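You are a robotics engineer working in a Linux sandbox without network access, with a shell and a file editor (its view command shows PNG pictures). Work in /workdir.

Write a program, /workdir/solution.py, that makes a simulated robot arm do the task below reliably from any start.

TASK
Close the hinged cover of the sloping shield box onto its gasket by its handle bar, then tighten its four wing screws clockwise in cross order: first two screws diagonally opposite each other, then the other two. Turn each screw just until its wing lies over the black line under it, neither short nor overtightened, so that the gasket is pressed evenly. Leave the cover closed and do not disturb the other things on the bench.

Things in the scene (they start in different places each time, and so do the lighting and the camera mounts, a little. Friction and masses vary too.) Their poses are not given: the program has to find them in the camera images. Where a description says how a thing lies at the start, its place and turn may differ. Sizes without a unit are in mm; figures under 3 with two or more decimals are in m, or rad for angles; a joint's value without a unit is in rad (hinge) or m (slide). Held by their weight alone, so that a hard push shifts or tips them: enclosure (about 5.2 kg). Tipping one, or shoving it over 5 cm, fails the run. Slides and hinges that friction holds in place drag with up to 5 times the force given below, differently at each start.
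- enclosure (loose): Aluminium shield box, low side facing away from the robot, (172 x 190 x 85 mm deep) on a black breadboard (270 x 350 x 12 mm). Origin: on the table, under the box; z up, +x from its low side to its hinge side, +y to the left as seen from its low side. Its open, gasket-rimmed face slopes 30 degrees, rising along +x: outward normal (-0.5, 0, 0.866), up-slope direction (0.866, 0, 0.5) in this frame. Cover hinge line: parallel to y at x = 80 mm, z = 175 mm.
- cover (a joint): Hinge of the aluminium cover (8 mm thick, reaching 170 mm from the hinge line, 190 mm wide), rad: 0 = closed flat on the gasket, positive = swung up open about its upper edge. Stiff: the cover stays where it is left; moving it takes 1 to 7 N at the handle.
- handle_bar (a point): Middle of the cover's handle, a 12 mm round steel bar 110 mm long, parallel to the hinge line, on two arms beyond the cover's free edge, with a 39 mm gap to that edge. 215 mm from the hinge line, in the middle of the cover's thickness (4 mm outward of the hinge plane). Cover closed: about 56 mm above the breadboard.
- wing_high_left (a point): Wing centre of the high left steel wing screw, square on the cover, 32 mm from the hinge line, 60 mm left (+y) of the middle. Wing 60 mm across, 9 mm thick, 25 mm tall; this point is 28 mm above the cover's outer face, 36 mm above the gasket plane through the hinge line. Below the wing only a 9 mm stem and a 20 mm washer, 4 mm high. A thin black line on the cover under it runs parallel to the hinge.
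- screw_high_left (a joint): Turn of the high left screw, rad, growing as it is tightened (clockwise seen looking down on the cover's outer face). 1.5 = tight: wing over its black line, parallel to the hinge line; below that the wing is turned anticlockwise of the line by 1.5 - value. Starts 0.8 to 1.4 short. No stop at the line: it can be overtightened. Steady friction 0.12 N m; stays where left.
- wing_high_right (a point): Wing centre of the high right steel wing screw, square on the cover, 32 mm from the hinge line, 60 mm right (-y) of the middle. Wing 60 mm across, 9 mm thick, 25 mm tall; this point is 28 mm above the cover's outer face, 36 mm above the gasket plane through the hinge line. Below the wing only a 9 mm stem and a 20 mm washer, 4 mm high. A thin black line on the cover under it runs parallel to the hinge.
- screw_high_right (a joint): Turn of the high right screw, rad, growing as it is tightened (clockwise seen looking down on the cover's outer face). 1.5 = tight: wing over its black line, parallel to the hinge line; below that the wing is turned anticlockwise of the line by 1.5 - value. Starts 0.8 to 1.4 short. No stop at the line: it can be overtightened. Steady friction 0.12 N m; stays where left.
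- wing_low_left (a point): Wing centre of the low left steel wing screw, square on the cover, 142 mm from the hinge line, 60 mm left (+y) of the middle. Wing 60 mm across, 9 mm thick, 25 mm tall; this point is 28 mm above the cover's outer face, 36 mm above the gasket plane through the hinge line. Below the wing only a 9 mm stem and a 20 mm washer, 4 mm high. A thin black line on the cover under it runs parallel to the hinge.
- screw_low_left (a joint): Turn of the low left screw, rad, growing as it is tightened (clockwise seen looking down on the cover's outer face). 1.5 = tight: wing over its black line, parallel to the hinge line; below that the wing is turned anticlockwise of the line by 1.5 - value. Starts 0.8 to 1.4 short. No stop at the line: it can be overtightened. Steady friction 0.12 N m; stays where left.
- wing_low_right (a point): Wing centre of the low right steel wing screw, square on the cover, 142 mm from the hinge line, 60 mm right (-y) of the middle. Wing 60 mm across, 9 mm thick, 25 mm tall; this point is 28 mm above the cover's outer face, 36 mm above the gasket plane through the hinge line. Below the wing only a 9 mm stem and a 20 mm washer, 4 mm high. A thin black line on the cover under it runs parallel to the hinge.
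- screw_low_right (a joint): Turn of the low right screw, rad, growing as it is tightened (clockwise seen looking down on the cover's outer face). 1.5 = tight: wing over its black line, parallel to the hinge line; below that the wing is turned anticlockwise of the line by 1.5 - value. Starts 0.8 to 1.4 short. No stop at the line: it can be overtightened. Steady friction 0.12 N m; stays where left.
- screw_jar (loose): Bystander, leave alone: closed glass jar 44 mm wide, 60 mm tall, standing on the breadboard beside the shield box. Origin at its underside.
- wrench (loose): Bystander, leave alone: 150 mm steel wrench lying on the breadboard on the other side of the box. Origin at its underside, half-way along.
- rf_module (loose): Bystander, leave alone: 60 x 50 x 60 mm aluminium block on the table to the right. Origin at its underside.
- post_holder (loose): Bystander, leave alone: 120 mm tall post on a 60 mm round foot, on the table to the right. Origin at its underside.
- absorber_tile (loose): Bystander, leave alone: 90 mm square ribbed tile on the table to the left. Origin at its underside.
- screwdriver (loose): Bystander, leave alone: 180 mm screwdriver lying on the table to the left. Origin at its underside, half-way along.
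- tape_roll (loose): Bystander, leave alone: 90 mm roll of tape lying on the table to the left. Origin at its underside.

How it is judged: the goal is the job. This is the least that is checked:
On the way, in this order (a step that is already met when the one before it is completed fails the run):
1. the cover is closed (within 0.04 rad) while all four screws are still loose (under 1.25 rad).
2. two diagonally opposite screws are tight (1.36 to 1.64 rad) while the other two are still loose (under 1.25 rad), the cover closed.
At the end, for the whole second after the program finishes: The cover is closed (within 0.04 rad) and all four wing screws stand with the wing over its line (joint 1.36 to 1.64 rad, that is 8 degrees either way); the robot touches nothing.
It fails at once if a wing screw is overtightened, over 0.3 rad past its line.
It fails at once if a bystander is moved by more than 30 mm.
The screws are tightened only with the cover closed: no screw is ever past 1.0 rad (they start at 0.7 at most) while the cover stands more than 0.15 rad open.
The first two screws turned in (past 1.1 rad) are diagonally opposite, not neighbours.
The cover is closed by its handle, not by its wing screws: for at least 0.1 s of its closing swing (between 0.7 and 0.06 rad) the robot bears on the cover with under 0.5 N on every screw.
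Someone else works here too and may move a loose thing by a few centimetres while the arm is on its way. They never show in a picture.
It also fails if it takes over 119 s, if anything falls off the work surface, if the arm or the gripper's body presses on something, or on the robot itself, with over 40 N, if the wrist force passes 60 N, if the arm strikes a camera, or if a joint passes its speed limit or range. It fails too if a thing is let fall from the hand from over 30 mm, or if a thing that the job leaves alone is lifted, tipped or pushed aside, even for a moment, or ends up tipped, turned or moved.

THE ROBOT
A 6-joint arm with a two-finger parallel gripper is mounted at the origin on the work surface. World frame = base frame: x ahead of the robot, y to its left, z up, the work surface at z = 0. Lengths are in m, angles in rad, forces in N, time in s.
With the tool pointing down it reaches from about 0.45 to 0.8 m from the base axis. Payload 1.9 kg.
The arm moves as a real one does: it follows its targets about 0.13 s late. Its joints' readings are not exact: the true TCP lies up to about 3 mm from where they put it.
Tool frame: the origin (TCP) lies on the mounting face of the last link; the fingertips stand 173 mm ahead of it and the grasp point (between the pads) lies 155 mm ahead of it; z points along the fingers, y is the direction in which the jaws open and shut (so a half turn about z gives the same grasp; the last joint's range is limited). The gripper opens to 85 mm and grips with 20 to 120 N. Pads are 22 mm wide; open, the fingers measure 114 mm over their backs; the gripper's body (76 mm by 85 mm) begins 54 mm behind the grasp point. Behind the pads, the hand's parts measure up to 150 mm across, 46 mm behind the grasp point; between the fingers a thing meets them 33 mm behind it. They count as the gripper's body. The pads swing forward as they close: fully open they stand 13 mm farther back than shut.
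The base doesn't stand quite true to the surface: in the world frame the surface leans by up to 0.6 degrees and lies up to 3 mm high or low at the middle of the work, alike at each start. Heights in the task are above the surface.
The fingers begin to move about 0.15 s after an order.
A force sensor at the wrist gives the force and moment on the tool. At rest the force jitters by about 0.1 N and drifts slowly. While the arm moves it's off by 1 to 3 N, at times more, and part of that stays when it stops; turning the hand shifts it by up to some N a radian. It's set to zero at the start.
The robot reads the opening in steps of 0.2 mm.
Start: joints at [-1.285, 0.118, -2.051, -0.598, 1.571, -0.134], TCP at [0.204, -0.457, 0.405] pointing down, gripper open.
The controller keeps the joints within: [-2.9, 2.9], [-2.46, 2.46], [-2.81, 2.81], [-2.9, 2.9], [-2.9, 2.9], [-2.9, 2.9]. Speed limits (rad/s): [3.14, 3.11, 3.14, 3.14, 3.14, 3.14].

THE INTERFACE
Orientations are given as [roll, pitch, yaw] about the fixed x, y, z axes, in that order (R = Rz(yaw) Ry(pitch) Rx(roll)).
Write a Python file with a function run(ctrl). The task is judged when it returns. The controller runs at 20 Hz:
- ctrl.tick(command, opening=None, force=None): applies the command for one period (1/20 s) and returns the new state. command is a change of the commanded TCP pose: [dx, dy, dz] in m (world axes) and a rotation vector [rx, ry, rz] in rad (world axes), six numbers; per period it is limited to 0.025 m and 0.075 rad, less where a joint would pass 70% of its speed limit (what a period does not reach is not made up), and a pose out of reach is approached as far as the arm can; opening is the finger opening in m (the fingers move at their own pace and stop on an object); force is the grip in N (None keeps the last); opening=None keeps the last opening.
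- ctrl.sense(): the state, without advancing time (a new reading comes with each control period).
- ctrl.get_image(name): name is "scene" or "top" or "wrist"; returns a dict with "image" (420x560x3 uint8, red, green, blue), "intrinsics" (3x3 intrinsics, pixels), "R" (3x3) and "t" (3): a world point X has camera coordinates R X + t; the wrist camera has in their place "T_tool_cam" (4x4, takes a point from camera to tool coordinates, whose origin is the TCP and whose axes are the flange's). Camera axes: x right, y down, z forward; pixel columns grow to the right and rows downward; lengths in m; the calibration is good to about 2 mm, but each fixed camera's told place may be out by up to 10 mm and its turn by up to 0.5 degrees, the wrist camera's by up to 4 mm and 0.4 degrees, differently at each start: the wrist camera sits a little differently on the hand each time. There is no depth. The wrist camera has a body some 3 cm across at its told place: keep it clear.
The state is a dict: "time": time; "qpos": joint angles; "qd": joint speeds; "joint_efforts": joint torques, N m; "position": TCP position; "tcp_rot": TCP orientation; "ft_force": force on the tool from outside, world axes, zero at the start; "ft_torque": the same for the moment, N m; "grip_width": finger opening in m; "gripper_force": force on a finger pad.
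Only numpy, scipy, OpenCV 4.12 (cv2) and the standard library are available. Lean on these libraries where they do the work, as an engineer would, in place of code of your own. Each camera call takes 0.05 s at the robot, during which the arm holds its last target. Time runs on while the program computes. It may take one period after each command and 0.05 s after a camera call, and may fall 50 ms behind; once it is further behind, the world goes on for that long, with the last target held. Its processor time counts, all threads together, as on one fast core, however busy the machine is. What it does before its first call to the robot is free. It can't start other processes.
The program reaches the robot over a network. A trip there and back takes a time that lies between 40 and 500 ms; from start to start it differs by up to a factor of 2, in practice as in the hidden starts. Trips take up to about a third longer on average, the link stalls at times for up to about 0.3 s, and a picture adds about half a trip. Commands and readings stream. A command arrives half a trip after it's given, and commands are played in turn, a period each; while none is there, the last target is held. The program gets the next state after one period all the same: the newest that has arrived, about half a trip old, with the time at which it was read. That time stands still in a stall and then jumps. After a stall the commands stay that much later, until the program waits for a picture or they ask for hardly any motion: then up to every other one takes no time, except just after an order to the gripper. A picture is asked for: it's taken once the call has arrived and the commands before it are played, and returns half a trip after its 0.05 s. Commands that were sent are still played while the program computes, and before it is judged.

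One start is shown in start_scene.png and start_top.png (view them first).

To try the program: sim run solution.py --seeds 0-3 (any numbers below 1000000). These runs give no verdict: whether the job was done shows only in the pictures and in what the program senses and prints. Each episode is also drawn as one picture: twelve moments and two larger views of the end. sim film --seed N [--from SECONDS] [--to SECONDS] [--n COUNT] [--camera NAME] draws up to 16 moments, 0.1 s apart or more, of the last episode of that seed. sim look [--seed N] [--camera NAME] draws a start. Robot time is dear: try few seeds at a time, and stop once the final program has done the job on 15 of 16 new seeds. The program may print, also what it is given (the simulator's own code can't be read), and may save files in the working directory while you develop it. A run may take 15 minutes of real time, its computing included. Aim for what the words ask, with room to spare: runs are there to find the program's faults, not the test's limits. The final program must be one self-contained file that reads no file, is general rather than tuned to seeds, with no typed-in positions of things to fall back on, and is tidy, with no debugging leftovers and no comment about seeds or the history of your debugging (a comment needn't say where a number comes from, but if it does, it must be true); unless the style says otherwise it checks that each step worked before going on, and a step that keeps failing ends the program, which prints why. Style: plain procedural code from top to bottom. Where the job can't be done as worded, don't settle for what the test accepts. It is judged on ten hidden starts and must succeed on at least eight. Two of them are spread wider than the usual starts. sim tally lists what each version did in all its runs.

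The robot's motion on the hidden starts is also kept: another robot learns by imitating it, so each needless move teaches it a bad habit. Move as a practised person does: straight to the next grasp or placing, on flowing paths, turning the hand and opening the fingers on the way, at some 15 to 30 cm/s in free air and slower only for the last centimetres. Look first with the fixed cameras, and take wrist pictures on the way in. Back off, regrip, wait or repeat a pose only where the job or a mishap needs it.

View /workdir/start_scene.png

View /workdir/start_top.png

```bash
cd /workdir; ls -la; sim --help; sim run --help; sim look --help; sim film --help; nproc; python3 -c "import cv2,scipy,numpy;print(cv2.__version__,scipy.__version__,numpy.__version__)"; pip list 2>/dev/null
```

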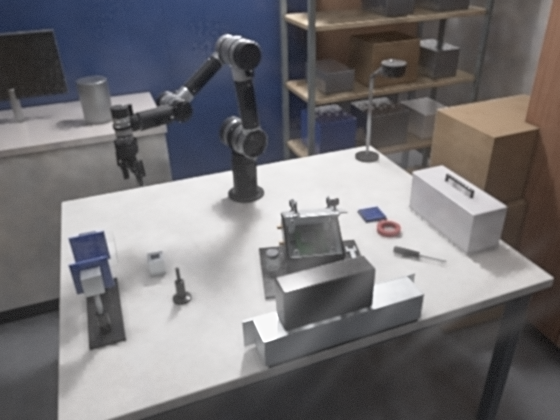

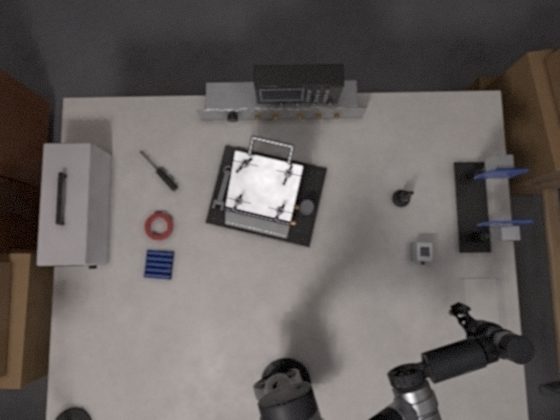

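```text
total 588
drwxr-xr-x  3 agent agent   4096 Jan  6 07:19 .
drwxr-xr-x 23 root  root    4096 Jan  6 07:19 ..
drwxr-xr-x  2 agent agent   4096 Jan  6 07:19 pics
-rw-r--r--  1 agent agent 295629 Jan  1  1970 start_scene.png
-rw-r--r--  1 agent agent 288595 Jan  1  1970 start_top.png
usage: sim [-h] {run,look,film,tally} ...

positional arguments:
  {run,look,film,tally}

options:
  -h, --help            show this help message and exit
usage: sim run [-h] [--seeds SEEDS] [--film] program

positional arguments:
  program

options:
  -h, --help     show this help message and exit
  --seeds SEEDS
  --film
usage: sim look [-h] [--seed SEED] [--camera CAMERA]

options:
  -h, --help       show this help message and exit
  --seed SEED
  --camera CAMERA
usage: sim film [-h] [--seed SEED] [--from START] [--to STOP] [--n N]
                [--camera CAMERA]

options:
  -h, --help       show this help message and exit
  --seed SEED
  --from START
  --to STOP
  --n N
  --camera CAMERA
4
4.12.0 1.16.1 2.3.5
```

```bash
cd /workdir; for s in 0 1 2 3; do sim look --seed $s; done; sim look --seed 0 --camera wrist; ls -la pics; python3 -c "import matplotlib" ; python3 -c "import PIL"
```

```text
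picture: /workdir/pics/look_1.png
picture: /workdir/pics/look_2.png
picture: /workdir/pics/look_3.png
picture: /workdir/pics/look_4.png
picture: /workdir/pics/look_5.png
total 1468
drwxr-xr-x 2 agent agent   4096 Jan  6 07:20 .
drwxr-xr-x 3 agent agent   4096 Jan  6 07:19 ..
-rw-r--r-- 1 agent agent 297544 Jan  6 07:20 look_1.png
-rw-r--r-- 1 agent agent 303833 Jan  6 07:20 look_2.png
-rw-r--r-- 1 agent agent 301687 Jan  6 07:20 look_3.png
-rw-r--r-- 1 agent agent 299718 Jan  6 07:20 look_4.png
-rw-r--r-- 1 agent agent 279892 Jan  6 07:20 look_5.png
Traceback (most recent call last):
  File "<string>", line 1, in <module>
    import matplotlib
ModuleNotFoundError: No module named 'matplotlib'
```

```bash
cd /workdir; mkdir -p dev; cat > dev/grab.py <<'E'
import pickle, time, numpy as np
def run(ctrl):
    s=ctrl.sense(); print(s)
    d={'state':s}
    for n in ('top','scene','wrist'):
        d[n]=ctrl.get_image(n); print(n,ctrl.sense()['time'],{k:v for k,v in d[n].items() if k!='image'})
    for i in range(5): print(ctrl.tick([0]*6)['time'])
    pickle.dump(d,open('/workdir/dev/g_%d.pkl'%(time.time()*1000),'wb'))
E
time sim run dev/grab.py --seeds 0-1; ls dev pics
```

View /workdir/pics/look_5.png

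```text
seed 0: ran (2.97 s)
  peaks (forces smoothed over 0.04 s; joint_speed as a share of its limit): {'wrist_N': 0.02, 'joint_speed': 0.0}
  printed:
    {'time': 0.0, 'qpos': array([-1.2850237 ,  0.11819547, -2.05135596, -0.59755424,  1.57079907,
           -0.13404412]), 'qd': array([ 1.04537136e-03, -3.89174911e-04, -1.11296884e-03,  2.77173955e-04,
           -1.21972047e-03,  7.67817956e-05]), 'joint_efforts': array([ 1.72060407e-01, -2.52567791e+01,  1.51228607e+01, -4.38902810e+00,
            2.74417645e-03,  2.19301364e-03]), 'position': array([ 0.20378486, -0.45654696,  0.40419945]), 'tcp_rot': array([-3.14142945e+00,  1.18972550e-03, -1.15097948e+00]), 'ft_force': array([0., 0., 0.]), 'ft_torque': array([-4.41592719e-05, -6.21335064e-04,  3.75852042e-04]), 'gripper_force': 0.0, 'grip_width': 0.085374}
    top 0.2667 {'intrinsics': array([[410.37265891,   0.        , 277.8237554 ],
           [  0.        , 410.37265891, 207.43143355],
           [  0.        ,   0.        ,   1.        ]]), 'R': array([[-0.01014076, -0.99993492,  0.00522758],
           [-0.9914282 ,  0.00937321, -0.13031603],
           [ 0.13025855, -0.00650428, -0.99145873]]), 't': array([0.00519656, 0.55012686, 1.27818371])}
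    scene 0.7167 {'intrinsics': array([[493.13305639,   0.        , 287.05887328],
           [  0.        , 493.13305639, 208.09047825],
           [  0.        ,   0.        ,   1.        ]]), 'R': array([[ 3.56715128e-01,  9.34213145e-01,  3.43512631e-04],
           [ 4.68607607e-01, -1.78612589e-01, -8.65161519e-01],
           [-8.08183907e-01,  3.08777175e-01, -5.01493199e-01]]), 't': array([-0.20128797, -0.05512782,  2.12401567])}
    wrist 1.175 {'intrinsics': array([[304.42726716,   0.        , 279.58020804],
           [  0.        , 304.42726716, 209.80497551],
           [  0.        ,   0.        ,   1.        ]]), 'T_tool_cam': array([[ 4.57555926e-04, -9.48345163e-01, -3.17240039e-01,
             8.32546224e-02],
           [ 9.99999820e-01,  5.57081118e-04, -2.23015165e-04,
            -1.29343251e-02],
           [ 3.88223789e-04, -3.17239880e-01,  9.48345247e-01,
             3.04709919e-02],
           [ 0.00000000e+00,  0.00000000e+00,  0.00000000e+00,
             1.00000000e+00]])}
    1.2167
    1.2583
    1.3
    1.3417
    1.4167
seed 1: ran (3.05 s)
  peaks (forces smoothed over 0.04 s; joint_speed as a share of its limit): {'wrist_N': 0.02, 'joint_speed': 0.0}
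  printed:
    {'time': 0.0, 'qpos': array([-1.28500313,  0.11821432, -2.05138464, -0.59757471,  1.57080488,
           -0.13398972]), 'qd': array([ 0.00013899,  0.00024976, -0.00091965,  0.00076813,  0.00130247,
            0.00122043]), 'joint_efforts': array([ 1.73237596e-01, -2.52638975e+01,  1.51255475e+01, -4.38822193e+00,
            8.74286962e-03,  5.07680475e-03]), 'position': array([ 0.20379384, -0.45654033,  0.40418148]), 'tcp_rot': array([-3.14142014e+00,  1.21577574e-03, -1.15101331e+00]), 'ft_force': array([0., 0., 0.]), 'ft_torque': array([0.00720163, 0.00480081, 0.00271365]), 'gripper_force': 0.0, 'grip_width': 0.085374}
    top 0.3 {'intrinsics': array([[410.37265891,   0.        , 277.8237554 ],
           [  0.        , 410.37265891, 207.43143355],
           [  0.        ,   0.        ,   1.        ]]), 'R': array([[-1.98747353e-02, -9.99799072e-01, -2.60968868e-03],
           [-9.90022672e-01,  2.00444529e-02, -1.39475194e-01],
           [ 1.39499479e-01, -1.88381599e-04, -9.90222127e-01]]), 't': array([0.03112595, 0.54195009, 1.29392928])}
    scene 0.7583 {'intrinsics': array([[493.13305639,   0.        , 287.05887328],
           [  0.        , 493.13305639, 208.09047825],
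           [  0.        ,   0.        ,   1.        ]]), 'R': array([[ 0.36983743,  0.92908681,  0.00423944],
           [ 0.45397875, -0.17672836, -0.87331001],
           [-0.81063159,  0.32490734, -0.48714643]]), 't': array([-0.21392777, -0.06172743,  2.11104346])}
    wrist 1.1917 {'intrinsics': array([[304.42726716,   0.        , 279.58020804],
           [  0.        , 304.42726716, 209.80497551],
           [  0.        ,   0.        ,   1.        ]]), 'T_tool_cam': array([[ 4.57555926e-04, -9.48345163e-01, -3.17240039e-01,
             8.32545678e-02],
           [ 9.99999820e-01,  5.57081118e-04, -2.23015165e-04,
            -1.29324968e-02],
           [ 3.88223789e-04, -3.17239880e-01,  9.48345247e-01,
             3.04691405e-02],
           [ 0.00000000e+00,  0.00000000e+00,  0.00000000e+00,
             1.00000000e+00]])}
    1.2833
    1.3333
    1.3833
    1.4167
    1.4667
seed 0 drawn, picture: /workdir/pics/film_2_0.png
seed 1 drawn, picture: /workdir/pics/film_2_1.png
2 run
dev:
g_1799220036588.pkl
g_1799220036672.pkl
grab.py

pics:
film_2_0.png
film_2_1.png
look_1.png
look_2.png
look_3.png
look_4.png
look_5.png

real	0m6.533s
user	0m0.031s
sys	0m0.011s
```

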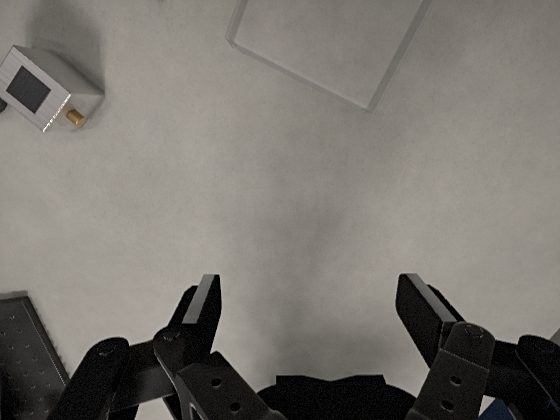

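```bash
cd /workdir; rm dev/g_*; cat > dev/grab.py <<'E'
import pickle, time, numpy as np
def run(ctrl):
    d={}
    for n in ('top','scene'):
        d[n]=ctrl.get_image(n)
    k='%08d'%(abs(d['top']['t'][0])*1e9)
    print(k, ctrl.sense()['time'])
    pickle.dump(d,open('/workdir/dev/g_%s.pkl'%k,'wb'))
E
sim run dev/grab.py --seeds 0-11 > dev/log.txt; cat dev/log.txt | grep -v -e peaks -e drawn -e printed
python3 - <<'E'
import re,os,pickle,cv2,numpy as np
t=open('/workdir/dev/log.txt').read()
for s,k in re.findall(r'seed (\d+): ran.*?printed:\s+(\d+)',t,re.S): os.rename(f'/workdir/dev/g_{k}.pkl',f'/workdir/dev/s{s}.pkl')
for n,h,z in(('top',80,3),('scene',80,3)):
    ims=[]
    for s in range(12):
        d=pickle.load(open(f'/workdir/dev/s{s}.pkl','rb'))[n]
        p=d['intrinsics']@(d['R']@[.57,0.03,.1]+d['t']);u,v=(p[:2]/p[2]).astype(int)
        ims.append(cv2.resize(d['image'][v-h:v+h,u-h:u+h,::-1],None,fx=z,fy=z,interpolation=cv2.INTER_CUBIC))
    cv2.imwrite(f'/workdir/dev/{n}.png',np.vstack([np.hstack(ims[i*4:i*4+4]) for i in range(3)]))
E
```

View /workdir/dev/top.png

View /workdir/dev/scene.png

```text
seed 0: ran (2.18 s)
    05196555 0.7167
seed 1: ran (2.21 s)
    31125948 0.7583
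seed 2: ran (2.43 s)
    09828487 0.9417
seed 3: ran (2.38 s)
    12643200 0.9333
seed 4: ran (2.1 s)
    18636995 0.6917
seed 5: ran (2.19 s)
    10070278 0.7917
seed 6: ran (2.03 s)
    11291484 0.625
seed 7: ran (2.58 s)
    09992116 1.1
seed 8: ran (2.53 s)
    25834434 1.0667
seed 9: ran (2.04 s)
    24305362 0.6417
seed 10: ran (2.31 s)
    15004129 0.8583
seed 11: ran (2.47 s)
    27516180 1.0083
12 run
```

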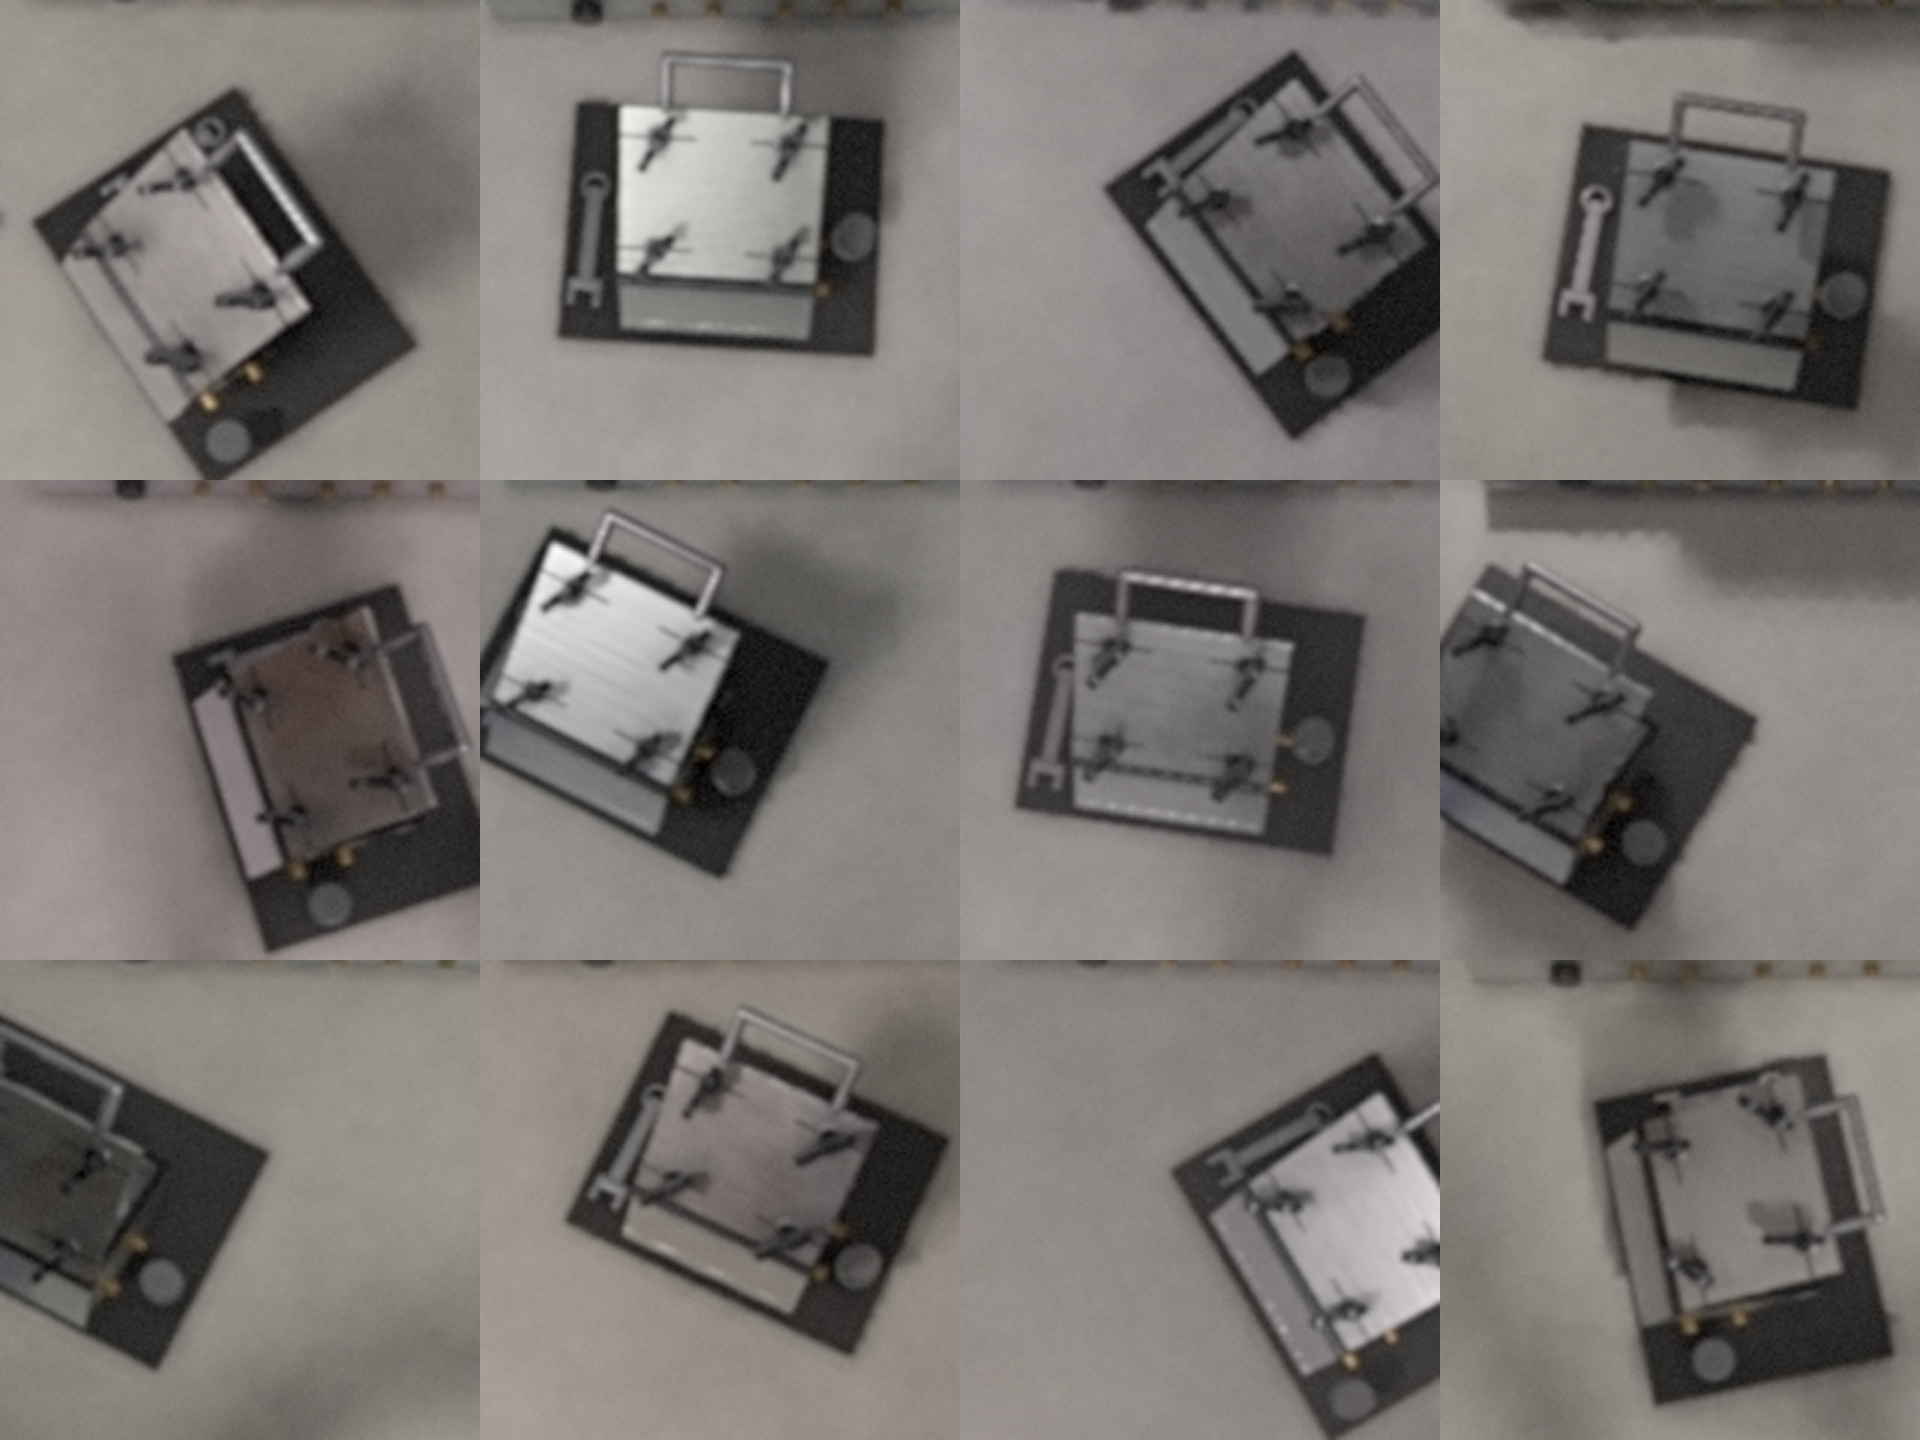

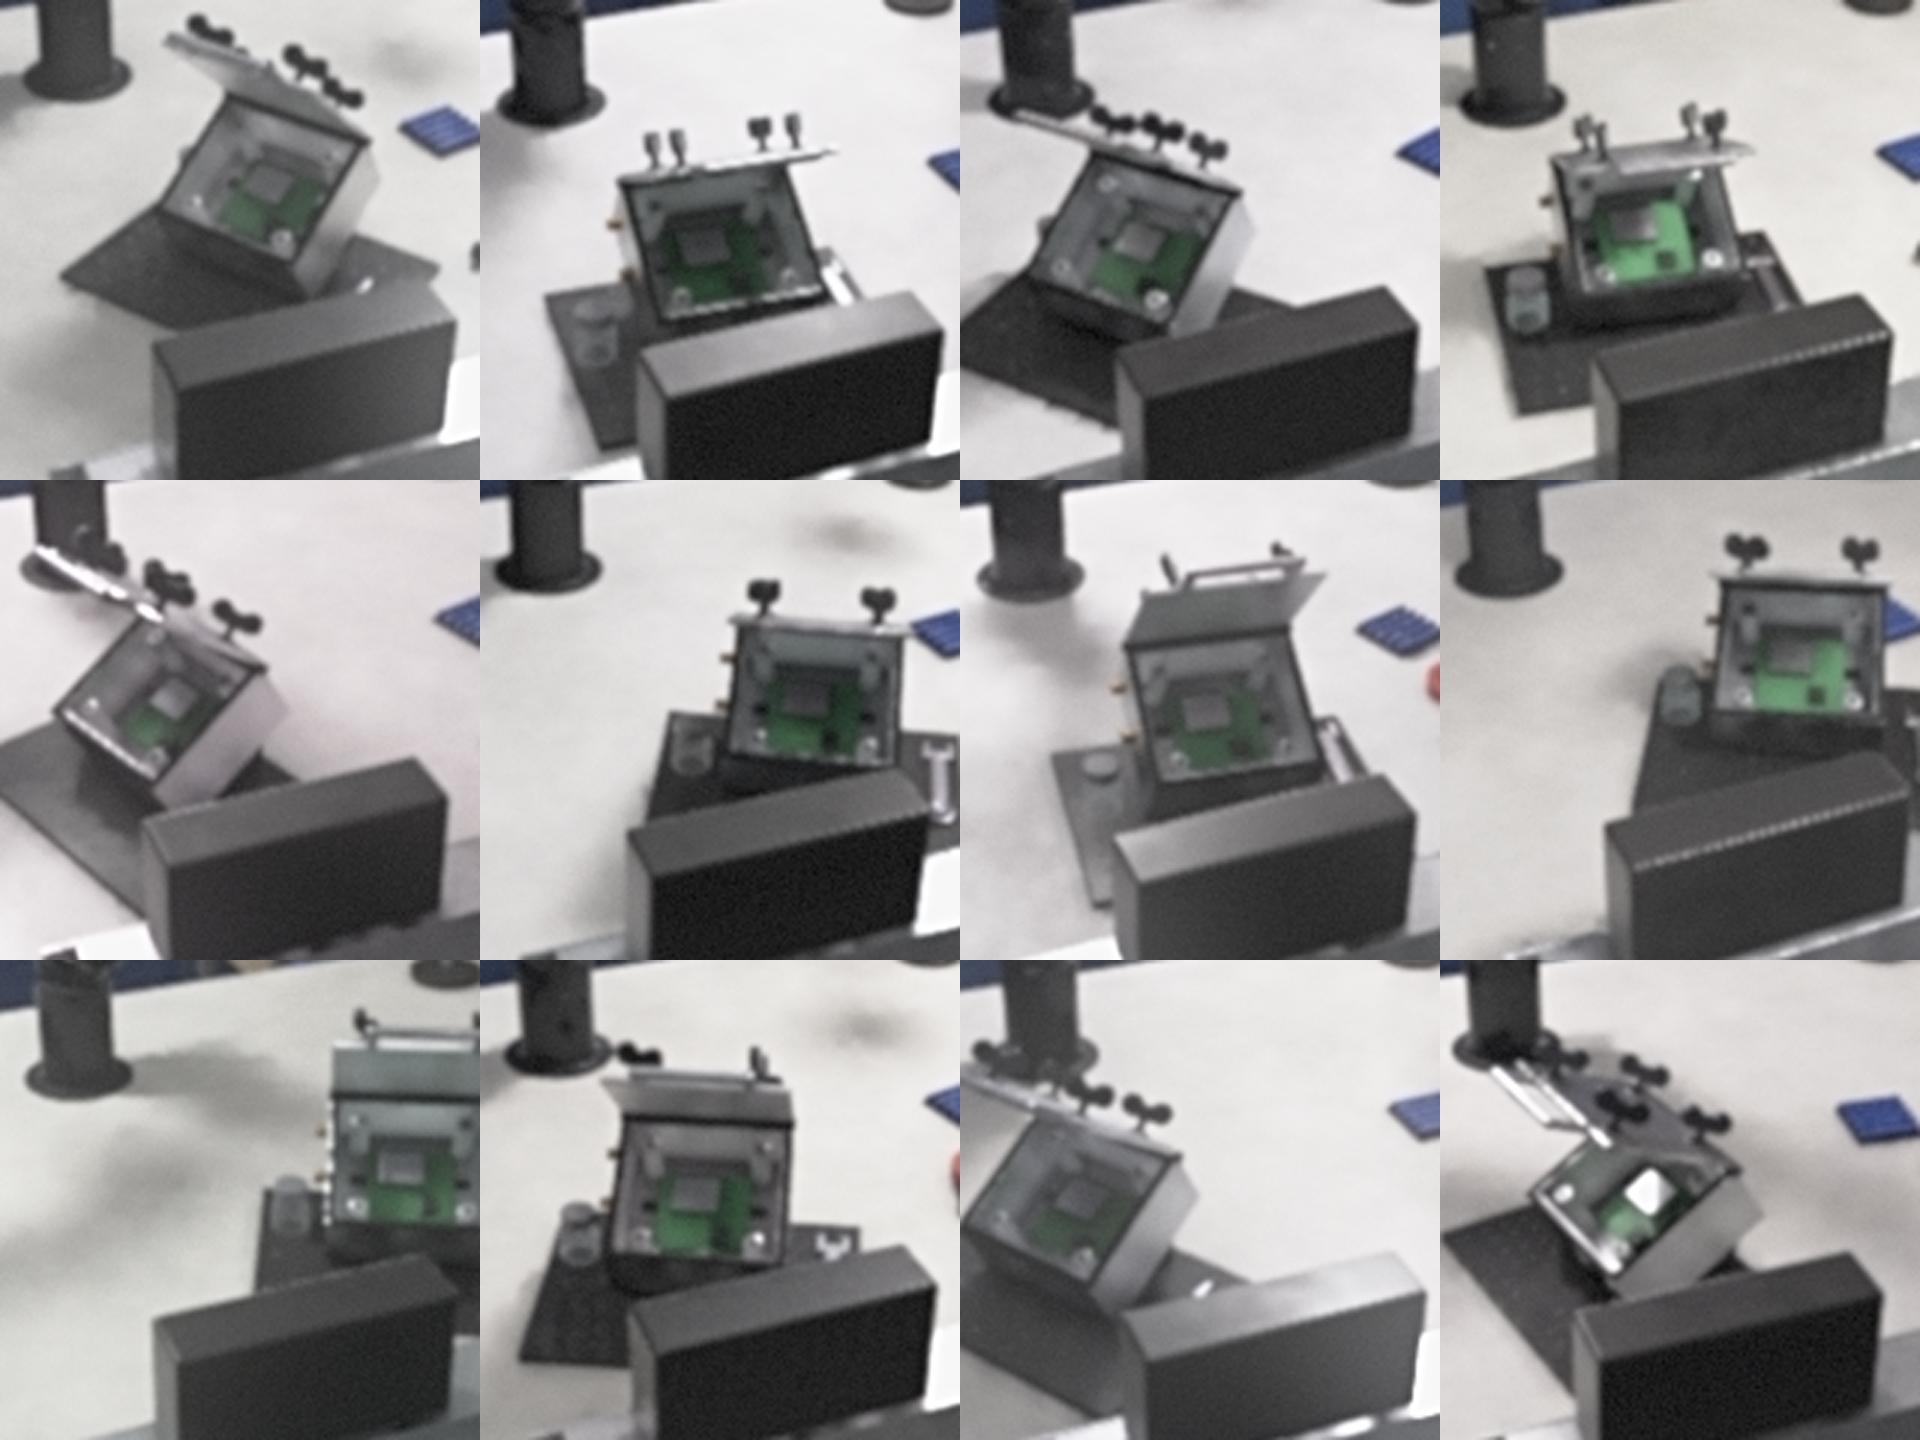

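```bash
cd /workdir; cat > dev/v0.py <<'E'
import numpy as np, cv2, pickle
def board(top):
    K,R,t=top['intrinsics'],top['R'],top['t']
    g=np.log(cv2.cvtColor(top['image'],cv2.COLOR_RGB2GRAY).astype(np.float32)+8)
    res=.004; x0,y0=.1,-.6; nx,ny=225,300
    H=K@np.c_[R[:,0]*res,R[:,1]*res,R@[x0,y0,.012]+t]
    m=cv2.warpPerspective(g,H,(nx,ny),flags=cv2.INTER_LINEAR|cv2.WARP_INVERSE_MAP,borderMode=cv2.BORDER_REPLICATE)
    best=(-1e9,)
    a=np.arange(-62,63)*res;X,Y=np.meshgrid(a,a)
    for yaw in np.radians(np.arange(90,270,3)):
        u=X*np.cos(yaw)+Y*np.sin(yaw);v=-X*np.sin(yaw)+Y*np.cos(yaw)
        d=np.maximum(abs(u)-.135,abs(v)-.175)
        k=(d*np.exp(-(d/.008)**2)).astype(np.float32);k-=abs(k)*k.sum()/abs(k).sum()
        s=cv2.filter2D(m,-1,k/abs(k).sum())
        _,mx,_,l=cv2.minMaxLoc(s)
        if mx>best[0]:best=(mx,x0+l[0]*res,y0+l[1]*res,yaw)
    return best
def frames(x,y,yaw,th):
    c,s=np.cos(yaw),np.sin(yaw);B=np.eye(4);B[:3,:3]=[[c,-s,0],[s,c,0],[0,0,1]];B[:2,3]=x,y
    def F(a):
        a=np.pi/6-a;T=np.eye(4);T[:3,:3]=[[np.cos(a),0,-np.sin(a)],[0,1,0],[np.sin(a),0,np.cos(a)]];T[:3,3]=.08,0,.175;return B@T
    return B,F(0),F(th)
def boxe(lo,hi):
    E=[]
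    for ax in range(3):
        o=[i for i in range(3) if i!=ax]
        for a in(lo,hi):
            for b in(lo,hi):
                p=np.zeros(3);p[o[0]]=a[o[0]];p[o[1]]=b[o[1]];q=p.copy();p[ax]=lo[ax];q[ax]=hi[ax];E.append((p,q))
    return E
def draw(im,K,R,t,pose,z,off=(0,0)):
    B,F,C=frames(*pose)
    L=[(B,boxe([-.135,-.175,0],[.135,.175,.012]),(0,255,0)),(F,boxe([-.171,-.095,-.085],[.001,.095,0]),(255,0,0)),(C,boxe([-.17,-.095,0],[0,.095,.008])+[([-.215,-.055,.004],[-.215,.055,.004])]+[([-u,v,.008],[-u,v,.036]) for u in(.032,.142) for v in(-.06,.06)],(0,0,255))]
    for T,E,c in L:
        for e in E:
            P=(np.array(e)@T[:3,:3].T+T[:3,3])@R.T+t
            if P[:,2].min()<.02: continue
            p=P@K.T;p=((p[:,:2]/p[:,2:]-off+.5)*z-.5)*16
            cv2.line(im,tuple(p[0].astype(int)),tuple(p[1].astype(int)),c,1,cv2.LINE_AA,4)
if __name__=='__main__':
    out=[]
    for s in range(12):
        d=pickle.load(open(f'/workdir/dev/s{s}.pkl','rb'));b=board(d['top']);print(s,np.round(b,3),np.degrees(b[3])-180)
        if s in(0,1,5,11):
          col=[]
          for n in('top','scene'):
            c=d[n];p=c['intrinsics']@(c['R']@[b[1],b[2],.1]+c['t']);u,v=(p[:2]/p[2]).astype(int);h=80
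            im=cv2.resize(c['image'][v-h:v+h,u-h:u+h,::-1],None,fx=3,fy=3,interpolation=cv2.INTER_CUBIC)
            draw(im,c['intrinsics'],c['R'],c['t'],(*b[1:],{0:1.25,1:.95,5:.95,11:.85}[s]),3,(u-h,v-h));col.append(im)
          out.append(np.vstack(col))
    cv2.imwrite('/workdir/dev/o.png',np.hstack(out))
E
time python3 dev/v0.py
```

View /workdir/dev/o.png

```text
0 [0.306 0.54  0.056 2.147] -56.999999999999986
1 [0.29  0.604 0.028 3.037] -6.0
2 [ 0.417  0.588 -0.072  2.251] -51.0
3 [ 0.323  0.56  -0.008  2.985] -9.0
4 [ 0.32   0.536 -0.068  1.885] -72.0
5 [0.38  0.612 0.128 2.67 ] -27.0
6 [0.306 0.592 0.044 2.985] -9.0
7 [0.284 0.556 0.168 2.618] -30.0
8 [0.325 0.592 0.22  2.67 ] -27.0
9 [ 0.399  0.608 -0.008  2.67 ] -27.0
10 [ 0.3    0.54  -0.136  2.147] -56.999999999999986
11 [ 0.315  0.56  -0.032  1.78 ] -78.0

real	0m3.625s
user	0m3.345s
sys	0m0.572s
```

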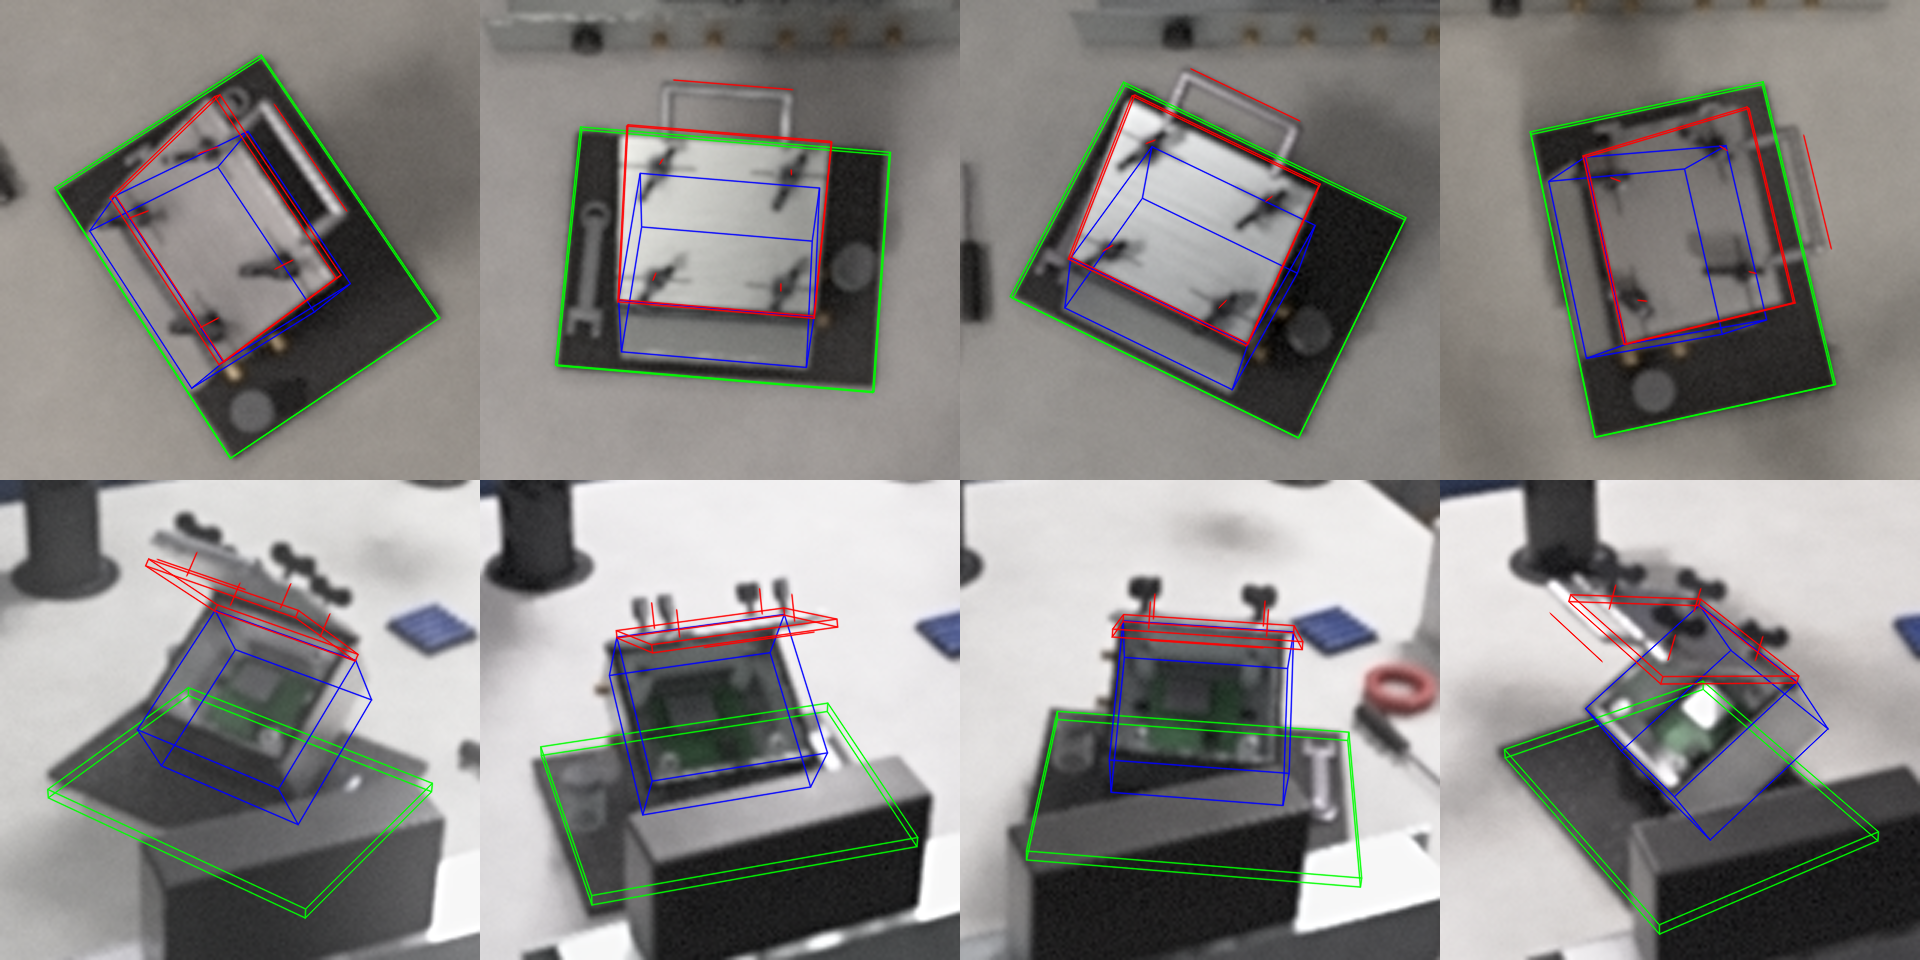

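```bash
cd /workdir; cat dev/v0.py | sed '/^if __name__/,$d' > dev/ex1.py; cat >> dev/ex1.py <<'E'
from scipy.spatial.transform import Rotation as Ro
def run(ctrl):
    log=[];pics=[]
    top=ctrl.get_image('top');b=board(top);B,F,C=frames(*b[1:],1.1)
    s=ctrl.sense();cur=[s['position'].copy(),Ro.from_euler('xyz',s['tcp_rot'])]
    def go(p,R,T):
        p0,R0=cur;rv=(R*R0.inv()).as_rotvec();n=int(T*20);u=np.linspace(0,1,n+1);u=u*u*(3-2*u)
        for d in np.diff(u): log.append(ctrl.tick(np.r_[(p-p0)*d,rv*d]))
        cur[:]=p,R
        for i in range(10): log.append(ctrl.tick(np.zeros(6)))
        im=ctrl.get_image('wrist');pics.append((im,ctrl.sense()));print(p,log[-1]['position'],log[-1]['qpos'].round(2),log[-1]['ft_force'].round(1))
    bar=(C@[-.215,0,.004,1])[:3]
    def ori(tilt,sg=1):
        z=B[:3,:3]@[np.sin(tilt),0,-np.cos(tilt)];x=B[:3,1]*sg;return Ro.from_matrix(np.c_[x,np.cross(z,x),z]),z
    R,z=ori(0);go(cur[0]+[.1,0,.15],cur[1],1.5)
    go(bar-z*.28,R,3)
    R,z=ori(.26);go(bar-z*.27,R,1)
    R,z=ori(.52);go(bar-z*.26,R,1)
    R,z=ori(.52);go(bar-z*.23,R,1)
    pickle.dump((b,log,pics),open('/workdir/dev/ex1_%d.pkl'%(b[1]*1000),'wb'))
E
sim run dev/ex1.py --seeds 5; ls dev
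```

```text
seed 5: ran (13.9 s, 0.15 s of it while the program computed)
  peaks (forces smoothed over 0.04 s; joint_speed as a share of its limit): {'wrist_N': 0.73, 'joint_speed': 0.65}
  printed:
    [ 0.30378052 -0.45654024  0.55418652] [ 0.30349785 -0.45639267  0.55475996] [-1.11  0.11 -1.5  -0.05  1.57  0.04] [ 0.1 -0.2  0.2]
    [0.69939196 0.08347157 0.5755309 ] [0.6988049  0.08378409 0.57634122] [ 0.02  0.61 -0.71  0.25  1.57  2.07] [ 1.6 -0.1 -0. ]
    [0.76123828 0.0519593  0.55645619] [0.73177236 0.05261588 0.54337457] [-0.03  0.96 -0.    0.81  1.68  2.01] [ 2.3 -0.6 -0.1]
    [0.81450006 0.02482107 0.52116389] [0.7302372  0.02474242 0.47840306] [-0.07  1.01  0.    0.96  1.77  1.94] [ 3.1 -0.9 -0.4]
    [0.80121835 0.03158843 0.49512931] [0.71708061 0.03067572 0.4517138 ] [-0.06  0.79 -0.56  0.62  1.77  1.95] [ 3.2 -1.  -0.3]
seed 5 drawn, picture: /workdir/pics/film_15_5.png
1 run
ex1.py
ex1_612.pkl
grab.py
log.txt
o.png
s0.pkl
s1.pkl
s10.pkl
s11.pkl
s2.pkl
s3.pkl
s4.pkl
s5.pkl
s6.pkl
s7.pkl
s8.pkl
s9.pkl
scene.png
top.png
v0.py
```

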